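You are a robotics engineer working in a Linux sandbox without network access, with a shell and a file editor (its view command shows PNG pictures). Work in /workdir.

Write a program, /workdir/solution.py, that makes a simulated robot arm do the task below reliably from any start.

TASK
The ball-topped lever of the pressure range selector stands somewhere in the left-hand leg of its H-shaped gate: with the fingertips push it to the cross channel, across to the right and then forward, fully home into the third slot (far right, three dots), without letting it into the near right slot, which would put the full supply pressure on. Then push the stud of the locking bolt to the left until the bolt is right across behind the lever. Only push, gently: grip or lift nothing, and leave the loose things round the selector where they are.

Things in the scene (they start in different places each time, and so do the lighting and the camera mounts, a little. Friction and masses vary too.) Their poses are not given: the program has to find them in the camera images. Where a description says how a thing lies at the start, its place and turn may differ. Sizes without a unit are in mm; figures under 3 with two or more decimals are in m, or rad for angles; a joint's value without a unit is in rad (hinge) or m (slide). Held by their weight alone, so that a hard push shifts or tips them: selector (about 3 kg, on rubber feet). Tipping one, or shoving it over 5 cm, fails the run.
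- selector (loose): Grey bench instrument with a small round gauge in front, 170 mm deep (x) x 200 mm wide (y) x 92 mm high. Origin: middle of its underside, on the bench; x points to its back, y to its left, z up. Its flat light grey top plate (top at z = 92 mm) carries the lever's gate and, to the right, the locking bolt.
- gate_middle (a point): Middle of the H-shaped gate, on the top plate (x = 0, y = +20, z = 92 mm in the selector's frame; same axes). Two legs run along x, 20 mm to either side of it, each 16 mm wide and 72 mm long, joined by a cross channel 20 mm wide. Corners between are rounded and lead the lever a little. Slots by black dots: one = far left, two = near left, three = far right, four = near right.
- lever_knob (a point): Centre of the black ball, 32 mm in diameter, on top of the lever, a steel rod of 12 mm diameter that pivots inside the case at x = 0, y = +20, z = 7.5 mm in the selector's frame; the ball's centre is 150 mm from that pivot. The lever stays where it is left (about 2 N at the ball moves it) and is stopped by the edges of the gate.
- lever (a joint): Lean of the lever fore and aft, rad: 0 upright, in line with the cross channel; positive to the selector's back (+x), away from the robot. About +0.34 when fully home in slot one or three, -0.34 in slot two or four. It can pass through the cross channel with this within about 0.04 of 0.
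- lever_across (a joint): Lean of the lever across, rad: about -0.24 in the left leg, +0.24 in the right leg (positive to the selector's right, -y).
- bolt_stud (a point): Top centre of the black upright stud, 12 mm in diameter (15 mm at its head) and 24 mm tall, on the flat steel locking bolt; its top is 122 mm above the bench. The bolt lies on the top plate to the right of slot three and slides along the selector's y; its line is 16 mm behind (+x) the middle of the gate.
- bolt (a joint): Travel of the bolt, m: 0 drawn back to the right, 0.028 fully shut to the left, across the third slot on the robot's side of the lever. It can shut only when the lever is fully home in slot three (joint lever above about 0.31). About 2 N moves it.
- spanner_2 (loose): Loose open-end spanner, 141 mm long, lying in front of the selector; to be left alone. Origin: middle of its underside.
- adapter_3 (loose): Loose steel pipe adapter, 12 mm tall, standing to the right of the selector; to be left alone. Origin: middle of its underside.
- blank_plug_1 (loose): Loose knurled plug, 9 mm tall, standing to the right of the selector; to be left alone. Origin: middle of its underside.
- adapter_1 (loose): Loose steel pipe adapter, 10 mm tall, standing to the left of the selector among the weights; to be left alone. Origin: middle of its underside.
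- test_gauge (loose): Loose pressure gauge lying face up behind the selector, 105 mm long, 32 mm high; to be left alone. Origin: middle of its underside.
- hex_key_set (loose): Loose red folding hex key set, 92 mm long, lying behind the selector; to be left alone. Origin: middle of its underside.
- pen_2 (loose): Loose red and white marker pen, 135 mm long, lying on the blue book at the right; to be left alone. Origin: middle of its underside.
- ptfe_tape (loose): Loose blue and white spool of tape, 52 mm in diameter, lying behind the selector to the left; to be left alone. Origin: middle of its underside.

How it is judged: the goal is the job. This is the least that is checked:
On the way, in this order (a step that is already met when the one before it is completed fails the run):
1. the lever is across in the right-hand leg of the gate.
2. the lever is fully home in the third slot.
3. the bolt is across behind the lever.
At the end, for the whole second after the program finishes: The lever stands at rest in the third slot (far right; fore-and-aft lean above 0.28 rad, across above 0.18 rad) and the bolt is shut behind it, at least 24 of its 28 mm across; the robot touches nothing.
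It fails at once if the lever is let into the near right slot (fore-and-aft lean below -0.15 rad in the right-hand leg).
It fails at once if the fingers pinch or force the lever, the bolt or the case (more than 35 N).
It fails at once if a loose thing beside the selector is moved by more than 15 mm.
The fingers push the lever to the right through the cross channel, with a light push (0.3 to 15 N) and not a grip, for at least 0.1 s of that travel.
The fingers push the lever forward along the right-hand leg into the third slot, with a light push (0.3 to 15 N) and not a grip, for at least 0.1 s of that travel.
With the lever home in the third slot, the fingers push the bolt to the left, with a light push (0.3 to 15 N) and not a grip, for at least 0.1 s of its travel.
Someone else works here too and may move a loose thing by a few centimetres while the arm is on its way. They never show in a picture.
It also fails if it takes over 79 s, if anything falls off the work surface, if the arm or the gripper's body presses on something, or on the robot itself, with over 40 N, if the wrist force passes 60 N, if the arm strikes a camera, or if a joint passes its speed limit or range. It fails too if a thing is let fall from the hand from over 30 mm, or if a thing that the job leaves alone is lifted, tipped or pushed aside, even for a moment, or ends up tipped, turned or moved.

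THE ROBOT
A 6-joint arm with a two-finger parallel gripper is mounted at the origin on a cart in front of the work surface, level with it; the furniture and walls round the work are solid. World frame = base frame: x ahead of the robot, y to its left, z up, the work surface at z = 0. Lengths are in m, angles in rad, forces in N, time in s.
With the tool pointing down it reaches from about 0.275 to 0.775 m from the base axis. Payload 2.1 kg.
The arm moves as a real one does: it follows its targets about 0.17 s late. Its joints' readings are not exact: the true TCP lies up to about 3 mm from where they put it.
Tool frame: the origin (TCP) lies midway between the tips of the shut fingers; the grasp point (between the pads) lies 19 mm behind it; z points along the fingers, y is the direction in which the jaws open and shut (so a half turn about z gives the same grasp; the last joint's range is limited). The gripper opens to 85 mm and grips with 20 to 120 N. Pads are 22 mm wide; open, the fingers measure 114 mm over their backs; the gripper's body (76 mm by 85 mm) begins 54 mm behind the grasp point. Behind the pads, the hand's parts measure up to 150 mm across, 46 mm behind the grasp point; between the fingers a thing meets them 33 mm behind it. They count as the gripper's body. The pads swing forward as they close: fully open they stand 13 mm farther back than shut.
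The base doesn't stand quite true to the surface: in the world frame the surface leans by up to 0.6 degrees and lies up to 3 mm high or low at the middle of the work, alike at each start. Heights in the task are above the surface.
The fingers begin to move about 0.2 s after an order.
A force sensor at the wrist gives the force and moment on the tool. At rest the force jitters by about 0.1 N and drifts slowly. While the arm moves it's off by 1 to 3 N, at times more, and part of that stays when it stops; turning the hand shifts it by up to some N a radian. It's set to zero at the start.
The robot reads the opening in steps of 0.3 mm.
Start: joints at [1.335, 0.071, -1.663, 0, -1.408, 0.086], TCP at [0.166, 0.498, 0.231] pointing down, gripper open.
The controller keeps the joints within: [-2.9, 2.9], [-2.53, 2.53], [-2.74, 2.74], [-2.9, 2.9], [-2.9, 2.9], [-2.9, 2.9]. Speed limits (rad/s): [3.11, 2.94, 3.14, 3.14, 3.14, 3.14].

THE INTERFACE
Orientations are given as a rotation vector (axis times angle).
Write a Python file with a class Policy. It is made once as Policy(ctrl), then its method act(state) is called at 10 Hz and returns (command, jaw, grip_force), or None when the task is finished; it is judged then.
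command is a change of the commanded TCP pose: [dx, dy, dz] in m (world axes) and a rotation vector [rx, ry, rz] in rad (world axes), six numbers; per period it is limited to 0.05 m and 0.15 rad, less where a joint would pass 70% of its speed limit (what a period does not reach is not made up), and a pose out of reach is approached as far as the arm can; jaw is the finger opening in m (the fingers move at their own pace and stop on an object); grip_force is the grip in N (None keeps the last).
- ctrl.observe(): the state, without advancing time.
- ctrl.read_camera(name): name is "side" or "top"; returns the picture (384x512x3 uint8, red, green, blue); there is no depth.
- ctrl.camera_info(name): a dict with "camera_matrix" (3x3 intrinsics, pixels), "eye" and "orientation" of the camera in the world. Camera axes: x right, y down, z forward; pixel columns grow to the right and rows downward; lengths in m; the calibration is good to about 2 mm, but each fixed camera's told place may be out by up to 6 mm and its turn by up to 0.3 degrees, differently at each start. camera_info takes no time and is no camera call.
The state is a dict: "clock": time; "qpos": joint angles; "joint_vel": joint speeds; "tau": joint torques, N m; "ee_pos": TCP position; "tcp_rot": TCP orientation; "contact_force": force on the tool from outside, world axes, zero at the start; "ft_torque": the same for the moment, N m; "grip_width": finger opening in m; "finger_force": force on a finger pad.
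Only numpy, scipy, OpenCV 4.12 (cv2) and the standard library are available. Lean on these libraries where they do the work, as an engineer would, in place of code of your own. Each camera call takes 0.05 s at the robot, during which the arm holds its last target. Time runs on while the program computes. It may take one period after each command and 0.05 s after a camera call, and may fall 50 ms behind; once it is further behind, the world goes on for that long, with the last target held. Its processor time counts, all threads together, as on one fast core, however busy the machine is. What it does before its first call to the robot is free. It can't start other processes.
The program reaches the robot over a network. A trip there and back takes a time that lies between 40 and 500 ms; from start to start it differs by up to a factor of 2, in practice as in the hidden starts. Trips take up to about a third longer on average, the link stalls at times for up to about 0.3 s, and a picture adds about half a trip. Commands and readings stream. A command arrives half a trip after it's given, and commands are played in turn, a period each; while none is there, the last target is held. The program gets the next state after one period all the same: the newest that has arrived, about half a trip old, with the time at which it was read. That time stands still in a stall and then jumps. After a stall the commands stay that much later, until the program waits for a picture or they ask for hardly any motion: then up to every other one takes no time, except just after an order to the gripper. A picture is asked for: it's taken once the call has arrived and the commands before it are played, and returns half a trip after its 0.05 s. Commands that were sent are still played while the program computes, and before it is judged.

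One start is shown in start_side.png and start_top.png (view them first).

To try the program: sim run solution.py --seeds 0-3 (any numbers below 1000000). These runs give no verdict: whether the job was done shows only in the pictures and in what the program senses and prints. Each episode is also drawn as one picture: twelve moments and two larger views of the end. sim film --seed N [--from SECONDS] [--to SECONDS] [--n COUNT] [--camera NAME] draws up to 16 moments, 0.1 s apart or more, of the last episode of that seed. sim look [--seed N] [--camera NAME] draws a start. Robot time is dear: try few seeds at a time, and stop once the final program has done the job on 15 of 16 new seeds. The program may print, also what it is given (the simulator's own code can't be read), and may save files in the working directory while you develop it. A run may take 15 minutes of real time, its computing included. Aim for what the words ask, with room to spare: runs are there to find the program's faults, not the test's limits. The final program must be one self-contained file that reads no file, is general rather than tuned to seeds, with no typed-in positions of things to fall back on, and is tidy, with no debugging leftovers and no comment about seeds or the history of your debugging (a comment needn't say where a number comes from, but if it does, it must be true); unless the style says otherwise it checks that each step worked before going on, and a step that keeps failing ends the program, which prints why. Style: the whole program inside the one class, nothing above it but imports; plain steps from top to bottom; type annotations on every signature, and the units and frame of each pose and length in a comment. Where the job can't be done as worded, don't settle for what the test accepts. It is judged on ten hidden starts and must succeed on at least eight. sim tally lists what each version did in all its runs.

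View /workdir/start_side.png

View /workdir/start_top.png

```bash
cd /workdir; ls -la; sim --help; sim run --help; sim look --help; nproc; python -V
```

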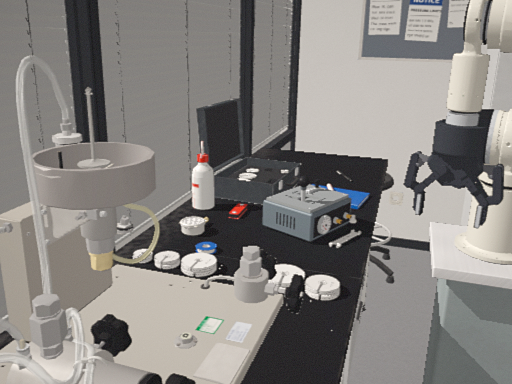

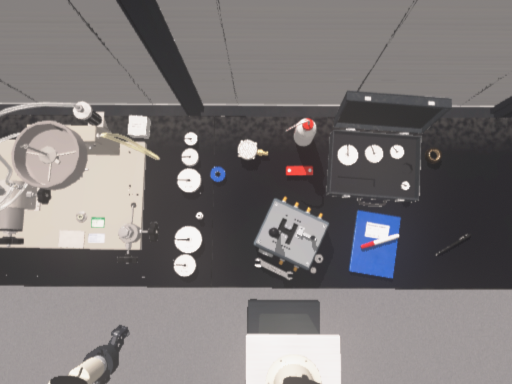

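```text
total 524
drwxr-xr-x  3 agent agent   4096 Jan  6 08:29 .
drwxr-xr-x 23 root  root    4096 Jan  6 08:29 ..
drwxr-xr-x  2 agent agent   4096 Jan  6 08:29 pics
-rw-r--r--  1 agent agent 313305 Jan  1  1970 start_side.png
-rw-r--r--  1 agent agent 206274 Jan  1  1970 start_top.png
usage: sim [-h] {run,look,film,tally} ...

positional arguments:
  {run,look,film,tally}

options:
  -h, --help            show this help message and exit
usage: sim run [-h] [--seeds SEEDS] [--film] program

positional arguments:
  program

options:
  -h, --help     show this help message and exit
  --seeds SEEDS
  --film
usage: sim look [-h] [--seed SEED] [--camera CAMERA]

options:
  -h, --help       show this help message and exit
  --seed SEED
  --camera CAMERA
4
Python 3.13.15
```

```bash
cd /workdir; mkdir -p d; cat > probe.py <<'E'
import numpy as np, cv2, pickle, time
class Policy:
    def __init__(s,c):
        s.c=c
    def act(s,st):
        d={'st':st}
        for n in ('top','side'):
            d[n]=[s.c.read_camera(n) for i in range(2)]; d[n+'i']=s.c.camera_info(n)
            print(d[n+'i'])
        print(st, s.c.observe()['clock'])
        pickle.dump(d,open('d/p%d.pkl'%int(time.time()*1000),'wb'))
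        return None
E
sim run probe.py --seeds 0-3; ls d pics; sim look --seed 5 --camera top; sim tally
```

```text
seed 0: ran (1.99 s)
  peaks (forces smoothed over 0.04 s; joint_speed as a share of its limit): {'wrist_N': 0.02, 'joint_speed': 0.0}
  printed:
    {'camera_matrix': array([[415.27884319,   0.        , 261.46687714],
           [  0.        , 415.27884319, 193.22494746],
           [  0.        ,   0.        ,   1.        ]]), 'eye': array([0.48566823, 0.09567115, 1.42056043]), 'orientation': array([-2.16607945,  2.16107883, -0.10731741])}
    {'camera_matrix': array([[486.54929741,   0.        , 253.72226956],
           [  0.        , 486.54929741, 184.51467544],
           [  0.        ,   0.        ,   1.        ]]), 'eye': array([0.23185725, 1.32072894, 0.52224001]), 'orientation': array([-0.3237525 ,  2.37372415, -1.73299779])}
    {'clock': 0.0, 'qpos': array([ 1.33549389e+00,  7.06252589e-02, -1.66373748e+00,  7.14242445e-05,
           -1.40770452e+00,  8.64883073e-02]), 'joint_vel': array([ 3.56765889e-04, -5.83954544e-04, -1.19299869e-03, -7.49682468e-04,
           -1.26313246e-03, -3.67245255e-05]), 'tau': array([ 1.25933367e-01, -2.82305886e+01,  2.13162168e+01, -8.30849231e-01,
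           -3.32470530e-02,  1.62871173e-02]), 'ee_pos': array([0.16596569, 0.49788343, 0.23103896]), 'tcp_rot': array([ 2.54843207e+00,  1.83670562e+00, -6.37071436e-04]), 'contact_force': array([0., 0., 0.]), 'ft_torque': array([-8.83185439e-05, -1.24267013e-03,  7.51704084e-04]), 'finger_force': 0.0, 'grip_width': 0.085316} 0.65
seed 1: ran (1.91 s)
  peaks (forces smoothed over 0.04 s; joint_speed as a share of its limit): {'wrist_N': 0.02, 'joint_speed': 0.0}
  printed:
    {'camera_matrix': array([[415.27884319,   0.        , 261.46687714],
           [  0.        , 415.27884319, 193.22494746],
           [  0.        ,   0.        ,   1.        ]]), 'eye': array([0.48546223, 0.08501973, 1.41598357]), 'orientation': array([-2.15720689,  2.199505  , -0.0856488 ])}
    {'camera_matrix': array([[486.54929741,   0.        , 253.72226956],
           [  0.        , 486.54929741, 184.51467544],
           [  0.        ,   0.        ,   1.        ]]), 'eye': array([0.24934831, 1.32551945, 0.54555366]), 'orientation': array([-0.31364869,  2.40592263, -1.71998087])}
    {'clock': 0.0, 'qpos': array([ 1.33549930e+00,  7.06302169e-02, -1.66374503e+00,  6.60392107e-05,
           -1.40770299e+00,  8.65026170e-02]), 'joint_vel': array([-4.26696885e-04, -3.16679296e-05, -1.02589959e-03, -3.25310575e-04,
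            9.16999884e-04,  9.51825575e-04]), 'tau': array([ 1.34737553e-01, -2.82838274e+01,  2.13363110e+01, -8.24819868e-01,
            1.16171229e-02,  3.78549668e-02]), 'ee_pos': array([0.16596401, 0.49788119, 0.23103289]), 'tcp_rot': array([ 2.54843036e+00,  1.83668885e+00, -6.44679602e-04]), 'contact_force': array([0., 0., 0.]), 'ft_torque': array([0.01440325, 0.00960162, 0.0054273 ]), 'finger_force': 0.0, 'grip_width': 0.085316} 0.575
seed 2: ran (2.12 s)
  peaks (forces smoothed over 0.04 s; joint_speed as a share of its limit): {'wrist_N': 0.02, 'joint_speed': 0.0}
  printed:
    {'camera_matrix': array([[415.27884319,   0.        , 261.46687714],
           [  0.        , 415.27884319, 193.22494746],
           [  0.        ,   0.        ,   1.        ]]), 'eye': array([0.47162113, 0.07724608, 1.44473232]), 'orientation': array([-2.12977128,  2.19473783, -0.09708194])}
    {'camera_matrix': array([[486.54929741,   0.        , 253.72226956],
           [  0.        , 486.54929741, 184.51467544],
           [  0.        ,   0.        ,   1.        ]]), 'eye': array([0.2544467 , 1.32050937, 0.5406172 ]), 'orientation': array([-0.31824714,  2.3790126 , -1.7123074 ])}
    {'clock': 0.0, 'qpos': array([ 1.33550658e+00,  7.06304021e-02, -1.66374155e+00,  7.09197500e-05,
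           -1.40770887e+00,  8.65069572e-02]), 'joint_vel': array([-0.00056798, -0.00073903,  0.00066203,  0.00013061,  0.00036803,
           -0.00086979]), 'tau': array([  0.12607922, -28.31961518,  21.31463019,  -0.8316586 ,
            -0.0295631 ,  -0.02919811]), 'ee_pos': array([0.16595874, 0.49788223, 0.23103427]), 'tcp_rot': array([ 2.54842997e+00,  1.83669273e+00, -6.52697918e-04]), 'contact_force': array([0., 0., 0.]), 'ft_torque': array([-0.00022111,  0.00209248,  0.00157792]), 'finger_force': 0.0, 'grip_width': 0.085316} 0.7667
seed 3: ran (1.98 s)
  peaks (forces smoothed over 0.04 s; joint_speed as a share of its limit): {'wrist_N': 0.02, 'joint_speed': 0.0}
  printed:
    {'camera_matrix': array([[415.27884319,   0.        , 261.46687714],
           [  0.        , 415.27884319, 193.22494746],
           [  0.        ,   0.        ,   1.        ]]), 'eye': array([0.48689127, 0.07686366, 1.4397056 ]), 'orientation': array([-2.15607518,  2.18428985, -0.08387272])}
    {'camera_matrix': array([[486.54929741,   0.        , 253.72226956],
           [  0.        , 486.54929741, 184.51467544],
           [  0.        ,   0.        ,   1.        ]]), 'eye': array([0.23141249, 1.31808169, 0.5372022 ]), 'orientation': array([-0.39564698,  2.39106774, -1.72643446])}
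    {'clock': 0.0, 'qpos': array([ 1.33550134e+00,  7.06294287e-02, -1.66374695e+00,  7.03049450e-05,
           -1.40769571e+00,  8.64997664e-02]), 'joint_vel': array([-7.54559841e-04,  3.34684176e-04,  6.55556939e-05,  3.56139070e-04,
           -5.42271959e-04, -6.03732802e-04]), 'tau': array([ 9.20986395e-02, -2.83797422e+01,  2.13054836e+01, -7.86109756e-01,
           -1.04045501e-02, -5.77500872e-03]), 'ee_pos': array([0.16596204, 0.49788338, 0.23103212]), 'tcp_rot': array([ 2.54843235e+00,  1.83669840e+00, -6.41681568e-04]), 'contact_force': array([0., 0., 0.]), 'ft_torque': array([-0.01133888,  0.00177598,  0.00864392]), 'finger_force': 0.0, 'grip_width': 0.085316} 0.6417
4 run
d:
p1799224334700.pkl
p1799224334751.pkl
p1799224334833.pkl
p1799224334969.pkl

pics:
picture: /workdir/pics/look_1.png
version 1, probe.py: 4 runs, on seeds 0-3; peak wrist force 0 N, highest fall 0 mm, largest shift of a thing to be left alone 0 mm
The program as it stands hasn't run.
```

```bash
cd /workdir; cat > crop.py <<'E'
import pickle,glob,cv2,numpy as np,sys
from scipy.spatial.transform import Rotation as R
def proj(i,P):
    q=(np.atleast_2d(P)-i['eye'])@R.from_rotvec(i['orientation']).as_matrix()@i['camera_matrix'].T
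    return q[:,:2]/q[:,2:]
if __name__=='__main__':
  rows=[]
  for f in sorted(glob.glob('d/p*.pkl'))[:4]:
    d=pickle.load(open(f,'rb'));r=[]
    for n in('top','side'):
        u,v=proj(d[n+'i'],[.45,0,.09])[0].astype(int)
        r.append(cv2.resize(d[n][0][v-60:v+60,u-65:u+65,::-1],None,fx=6,fy=6,interpolation=cv2.INTER_CUBIC))
        print(np.std(d[n][0].astype(float)-d[n][1]))
    rows.append(np.hstack(r))
  cv2.imwrite('a.png',np.vstack(rows[:2]));cv2.imwrite('b.png',np.vstack(rows[2:]))
E
python crop.py
```

View /workdir/a.png

View /workdir/b.png

```text
0.6577104484441101
2.3311293611209116
0.6552450377316967
2.333522100641869
0.6475878379866152
2.443313837193492
0.6290126214236003
2.261755602756347
```

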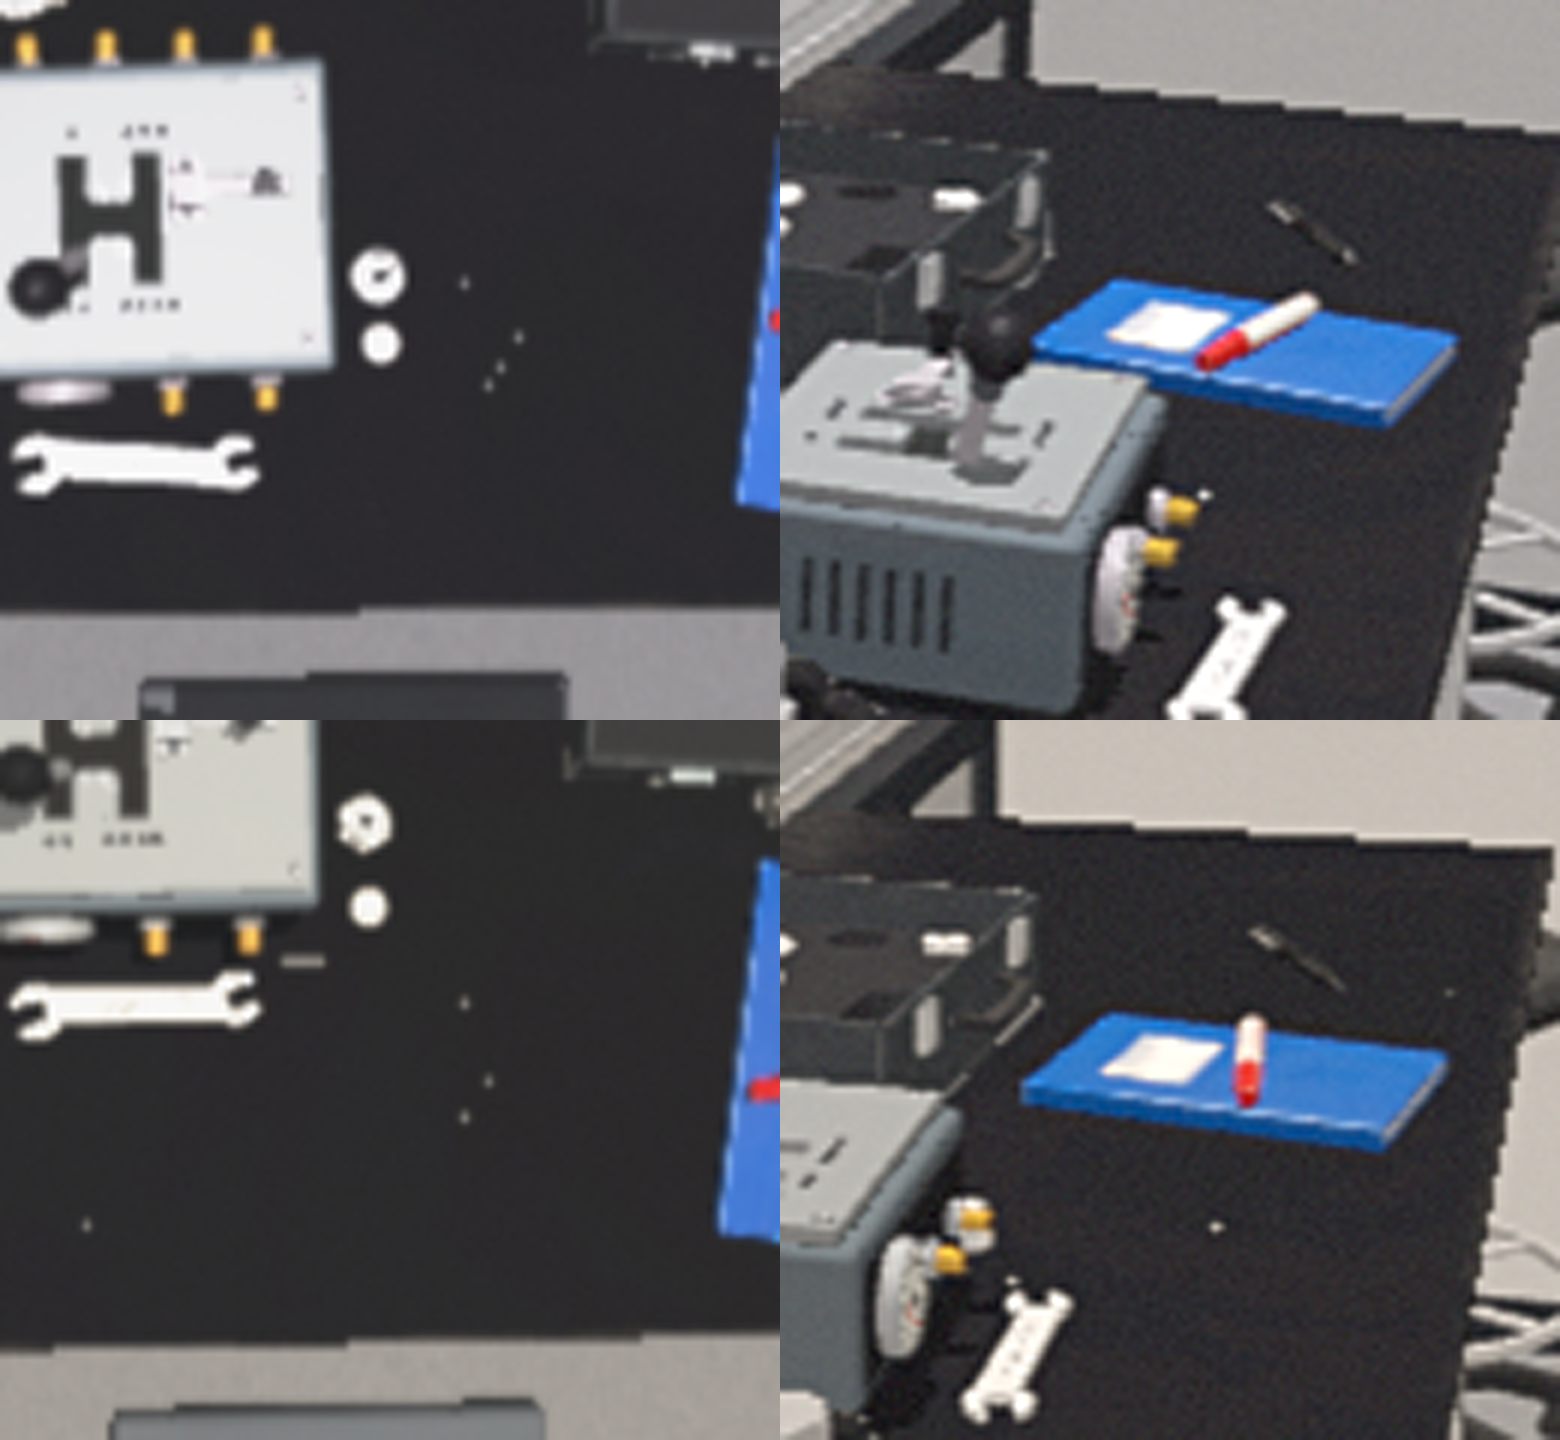

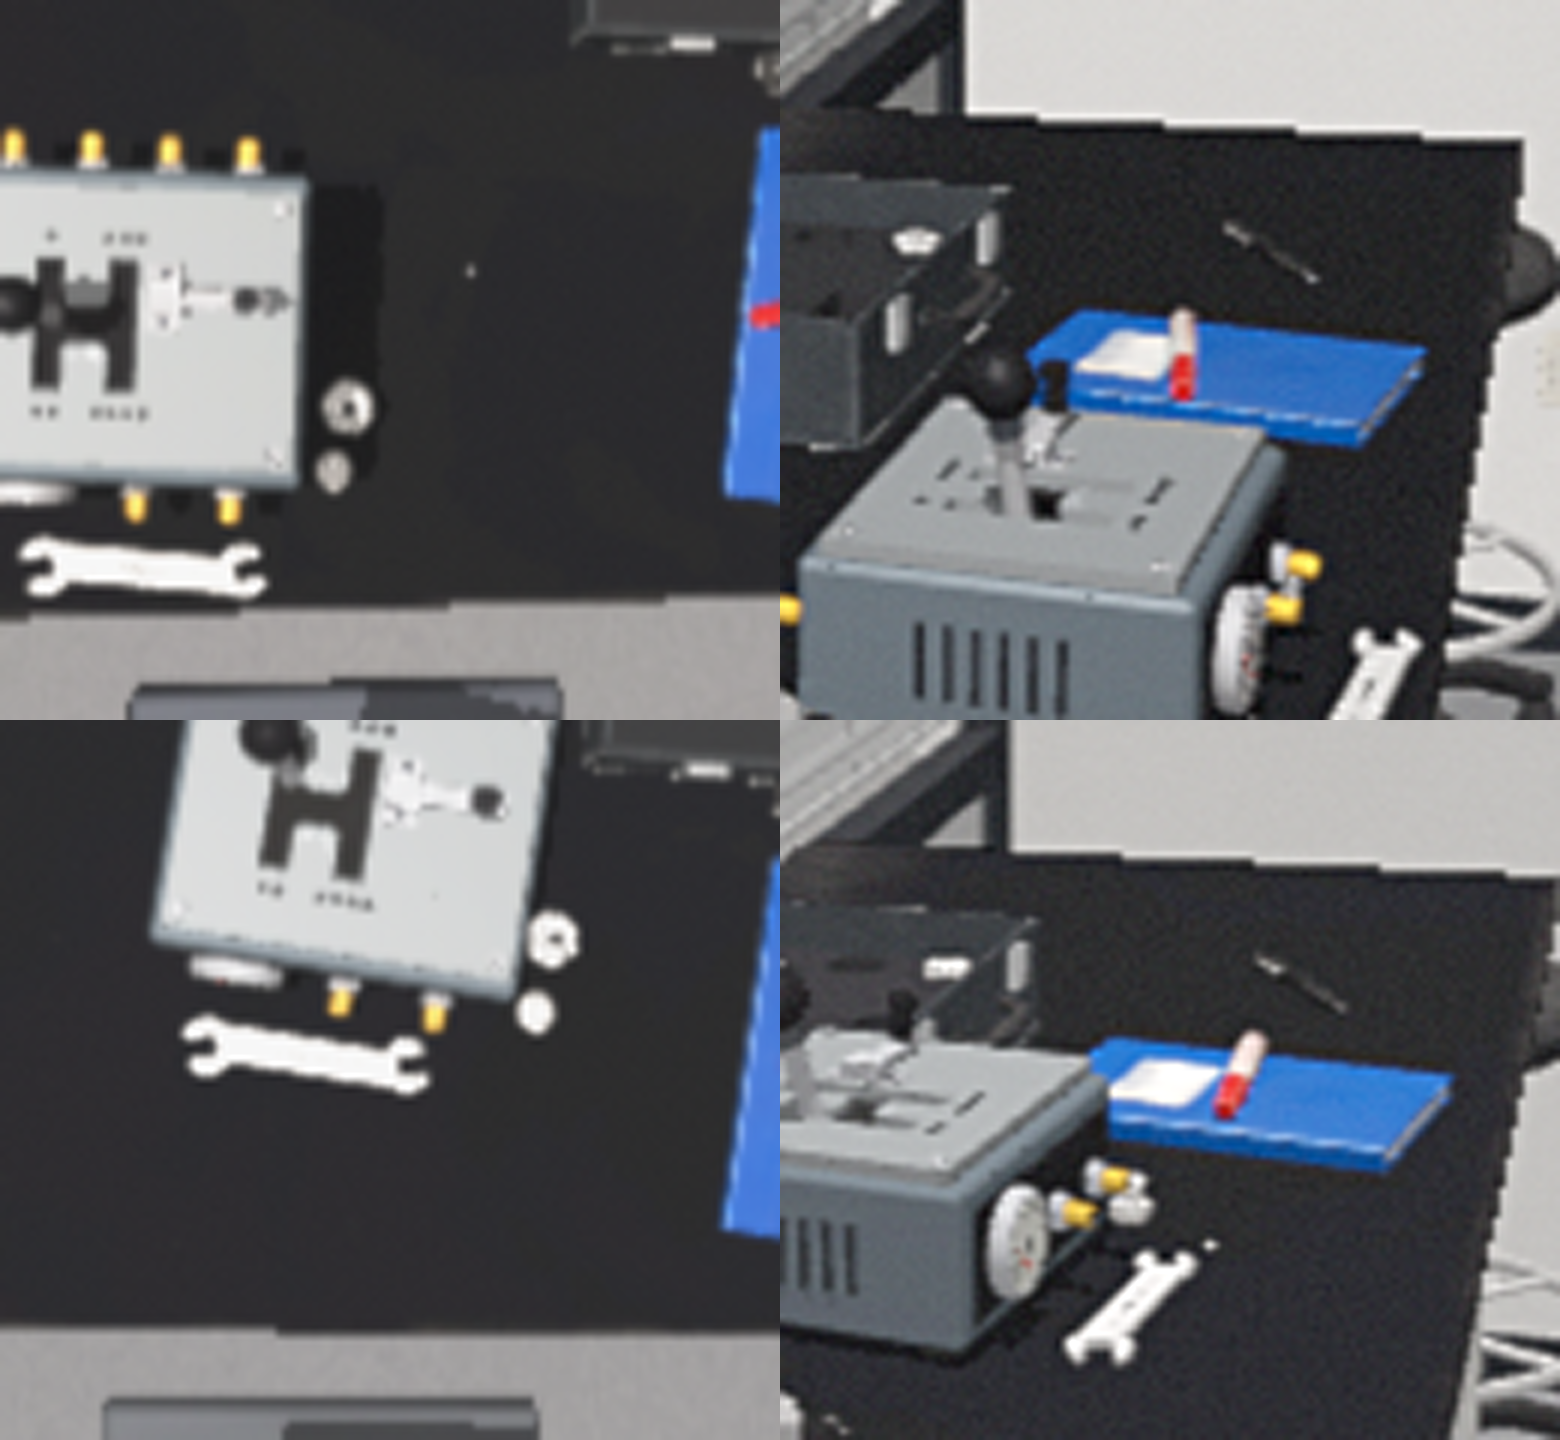

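```bash
cd /workdir; sim run probe.py --seeds 4-15 | grep -E "^seed"; cat > rect.py <<'E'
import pickle,glob,cv2,numpy as np
from crop import proj
ims=[]
for f in sorted(glob.glob('d/p*.pkl')):
    d=pickle.load(open(f,'rb'))
    X,Y=np.meshgrid(np.arange(.68,.28,-.001),np.arange(.30,-.10,-.001),indexing='ij')
    uv=proj(d['topi'],np.c_[X.ravel(),Y.ravel(),np.full(X.size,.092)]).astype('f4').reshape(*X.shape,2)
    ims.append(cv2.remap(d['top'][0][...,::-1].copy(),uv,None,cv2.INTER_CUBIC))
cv2.imwrite('a.png',np.vstack([np.hstack(ims[i:i+4]) for i in range(0,16,4)]))
E
python rect.py
```

View /workdir/a.png

```text
seed 4: ran (2.09 s)
seed 5: ran (2.07 s)
seed 6: ran (1.87 s)
seed 7: ran (1.86 s)
seed 8: ran (1.87 s)
seed 9: ran (2.01 s)
seed 10: ran (1.9 s)
seed 11: ran (2.13 s)
seed 12: ran (1.96 s)
seed 13: ran (1.86 s)
seed 14: ran (2.09 s)
seed 15: ran (1.89 s)
```

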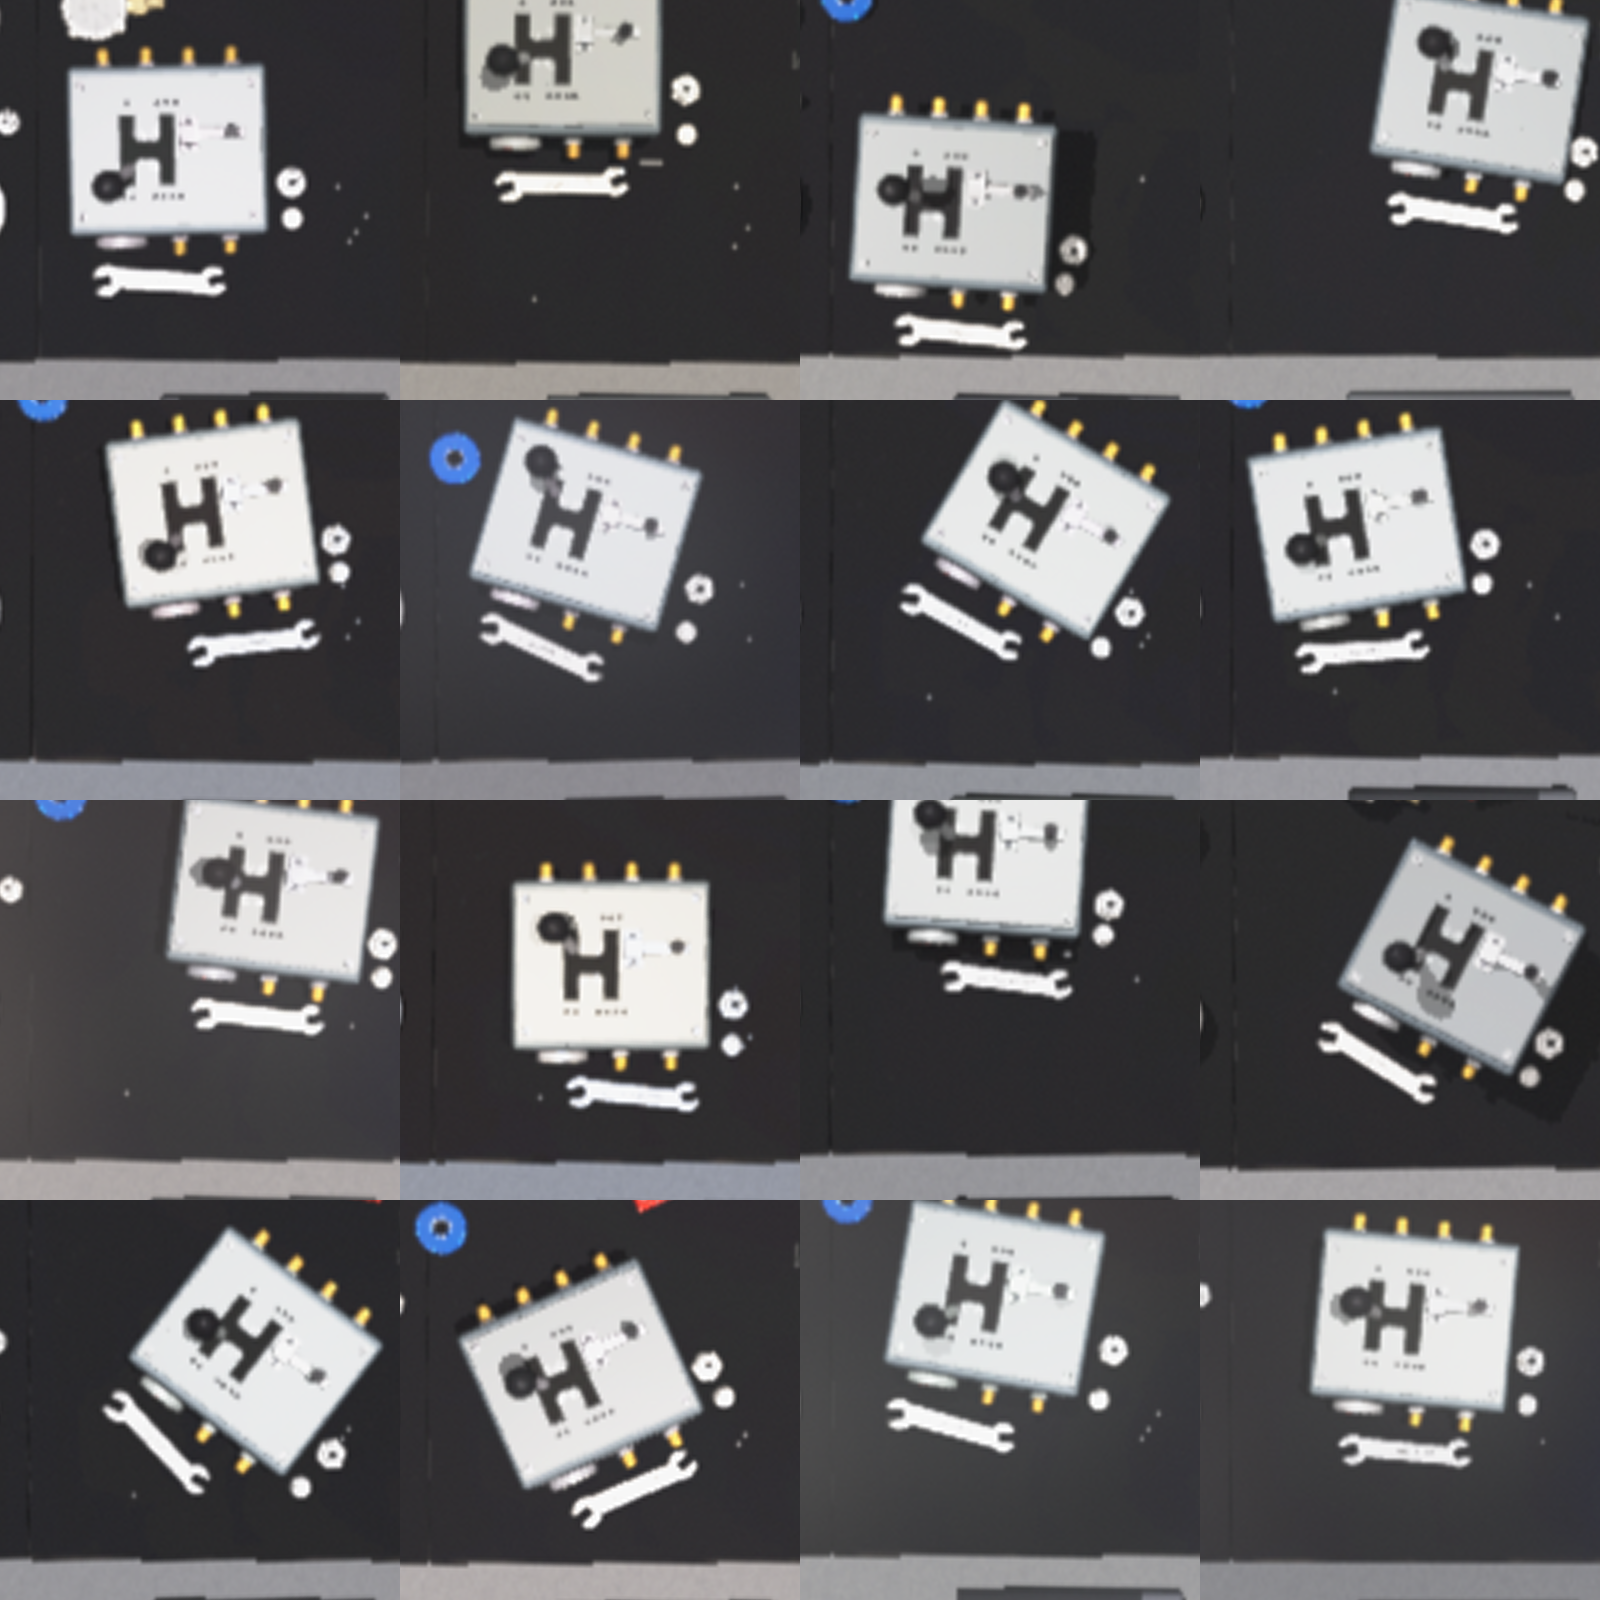

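```bash
cd /workdir; cat > avg.py <<'E'
import pickle,glob,cv2,numpy as np
from crop import proj,R
from scipy.optimize import least_squares
from scipy.special import ndtr
def box(x,y,a,b): return np.maximum(abs(x)-a,abs(y)-b)
def H(x,y): return np.minimum(box(x,abs(y)-20,36,8),box(x,y,10,20))
def rect(d,p,xs,ys,z=.092):
    X,Y=np.meshgrid(xs,ys,indexing='ij');c,s=np.cos(p[2]),np.sin(p[2])
    uv=proj(d['topi'],np.c_[(p[0]+c*X-s*Y).ravel()/1e3,(p[1]+s*X+c*Y).ravel()/1e3,np.full(X.size,z)]).astype('f4').reshape(*X.shape,2)
    return cv2.remap(d['top'][0].mean(2).astype('f4'),uv,None,cv2.INTER_CUBIC),X,Y
A=[];B=[]
for f in sorted(glob.glob('d/p*.pkl')):
    d=pickle.load(open(f,'rb'))
    im,_,_=rect(d,[0,0,0],np.arange(200,900,4.),np.arange(-400,500,4.))
    X,Y=np.meshgrid(np.arange(-140,141,4.),np.arange(-140,141,4.),indexing='ij');best=[]
    for a in np.radians(np.arange(-60,61,3)):
        x=np.cos(a)*X+np.sin(a)*Y;y=-np.sin(a)*X+np.cos(a)*Y
        T=(ndtr(-box(x,y,82,97)/3)*ndtr(H(x,y-20)/3)).astype('f4')
        _,m,_,l=cv2.minMaxLoc(cv2.matchTemplate(im,T,cv2.TM_CCOEFF_NORMED));best.append((m,200+140+4*l[1],-400+140+4*l[0],a))
    m,*p=max(best)
    def res(q):
        I,x,y=rect(d,q[:3],np.arange(-90,91,2.),np.arange(-104,105,2.))
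        L=np.median(I);h=ndtr(H(x,y-20)/2);e=ndtr(-box(x,y,82,97)/2.5)
        return (I/L-(.22+.78*h*e)).ravel()
    p=np.array(p)
    r=least_squares(lambda u:res(p+(u-1)*[10,10,.1]),np.ones(3),diff_step=.03,loss='cauchy',f_scale=.15);p=p+(r.x-1)*[10,10,.1]
    print(round(m,2),p.round(2))
    I,_,_=rect(d,p,np.arange(100,-100,-.25),np.arange(115,-115,-.25));A.append(I/np.median(I))
    I,x,y=rect(d,p,np.arange(40,-10,-.25),np.arange(-40,-90,-.25),.12);w=np.clip(.5-I/np.median(I),0,1);print('  stud',(w*x).sum()/w.sum(),(w*y).sum()/w.sum(),I.min()/np.median(I))
M=np.median(A,0);np.save('M.npy',M);cv2.imwrite('a.png',M*210)
from scipy.ndimage import minimum_filter,gaussian_filter
G=gaussian_filter(M,2)
for i,j in zip(*np.nonzero((G==minimum_filter(G,13))&(G<.85)&(G>.35))):
    if abs(100-i/4)<60 and abs(115-j/4)<80:print(100-i/4,115-j/4,G[i,j].round(2))
print(M[::4,460][:35].round(2));print(M[::4,460][-35:].round(2));print(M[650,::4][:35].round(2));print(M[650,::4][-35:].round(2));print(M[500,::4][95:135].round(2))
E
python avg.py
```

View /workdir/a.png

```text
0.81 [5.3031e+02 1.3314e+02 2.0000e-02]
  stud 18.405680448484315 -63.98428837581151 0.4322129
0.79 [630.44 137.73  -0.  ]
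  stud 15.522310243027896 -62.188479073768114 0.27294675
0.84 [ 4.7774e+02  1.4814e+02 -6.0000e-02]
  stud 15.811527336165083 -67.5993449348629 0.30284643
0.81 [ 5.9477e+02  2.0550e+01 -1.6000e-01]
  stud 15.93565659506944 -65.0282247697368 0.2914762
0.85 [5.6751e+02 8.8040e+01 1.3000e-01]
  stud 16.91974621035302 -63.29770105740166 0.3921606
0.85 [ 5.5624e+02  1.1517e+02 -2.9000e-01]
  stud 15.534287116843133 -63.40140567732341 0.3836695
0.85 [ 5.6126e+02  5.4680e+01 -5.3000e-01]
  stud 16.297828622775754 -63.05960856063571 0.306858
0.85 [5.5602e+02 1.4371e+02 1.6000e-01]
  stud 15.889960932882483 -65.8471916225698 0.38324225
0.76 [ 5.9224e+02  2.7490e+01 -1.3000e-01]
  stud 16.96733197283436 -62.04658104613784 0.36695188
0.86 [515.46  89.65   0.  ]
  stud 16.898210607262268 -65.12261762918979 0.37201917
0.84 [ 6.3390e+02  1.1429e+02 -7.0000e-02]
  stud 13.380461800968657 -62.84055572657734 0.29328388
0.8 [ 5.2387e+02  3.9070e+01 -4.8000e-01]
  stud 15.88013470993265 -67.42797350847458 0.26714864
0.85 [529.54  44.53  -0.66]
  stud 15.056766675966138 -62.37253809753304 0.34879315
0.84 [5.0578e+02 1.1972e+02 4.2000e-01]
  stud 19.179982526766242 -62.537790556188014 0.35643387
0.84 [ 5.8286e+02  1.0561e+02 -1.8000e-01]
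  stud 16.75592363921086 -62.47948581015268 0.46650785
0.86 [ 5.607e+02  8.591e+01 -9.000e-02]
  stud 18.078018556262307 -62.650327271433135 0.47068202
47.25 40.0 0.77
47.25 8.25 0.78
47.25 -0.25 0.78
47.25 -8.75 0.76
22.75 55.5 0.69
22.5 51.75 0.69
18.0 -65.0 0.43
4.5 -22.5 0.83
0.75 60.75 0.73
-46.25 43.75 0.8
-46.25 4.25 0.79
-46.5 -4.5 0.79
-46.75 35.25 0.79
-46.75 12.25 0.8
-46.75 -13.25 0.78
[0.22 0.22 0.22 0.22 0.22 0.22 0.22 0.22 0.22 0.22 0.22 0.21 0.22 0.24
 0.29 0.35 0.43 0.52 0.59 0.68 0.76 0.83 0.89 0.93 0.98 1.02 1.05 1.07
 1.09 1.09 1.09 1.09 1.09 1.09 1.09]
[1.1  1.1  1.1  1.11 1.11 1.1  1.1  1.09 1.07 1.04 0.99 0.95 0.92 0.89
 0.85 0.8  0.74 0.66 0.56 0.49 0.4  0.35 0.32 0.31 0.31 0.3  0.3  0.29
 0.28 0.26 0.23 0.22 0.22 0.22 0.22]
[0.23 0.23 0.23 0.23 0.23 0.23 0.23 0.23 0.23 0.23 0.23 0.22 0.22 0.23
 0.24 0.3  0.38 0.48 0.61 0.74 0.85 0.95 1.02 1.07 1.1  1.09 1.09 1.09
 1.09 1.09 1.1  1.1  1.11 1.1  1.1 ]
[1.1  1.09 1.09 1.1  1.1  1.1  1.1  1.09 1.09 1.09 1.11 1.1  1.08 1.05
 0.99 0.9  0.77 0.67 0.54 0.42 0.33 0.27 0.21 0.21 0.21 0.21 0.21 0.21
 0.21 0.21 0.22 0.22 0.24 0.25 0.28]
[1.1  1.1  1.1  1.1  1.1  1.1  1.1  1.11 1.11 1.1  1.06 0.98 0.83 0.68
 0.54 0.42 0.35 0.3  0.28 0.28 0.28 0.28 0.29 0.3  0.32 0.38 0.48 0.62
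 0.78 0.92 1.03 1.08 1.11 1.12 1.11 1.11 1.11 1.11 1.1  1.1 ]
[ WARN:0@3.639] global loadsave.cpp:1063 imwrite_ Unsupported depth image for selected encoder is fallbacked to CV_8U.
```

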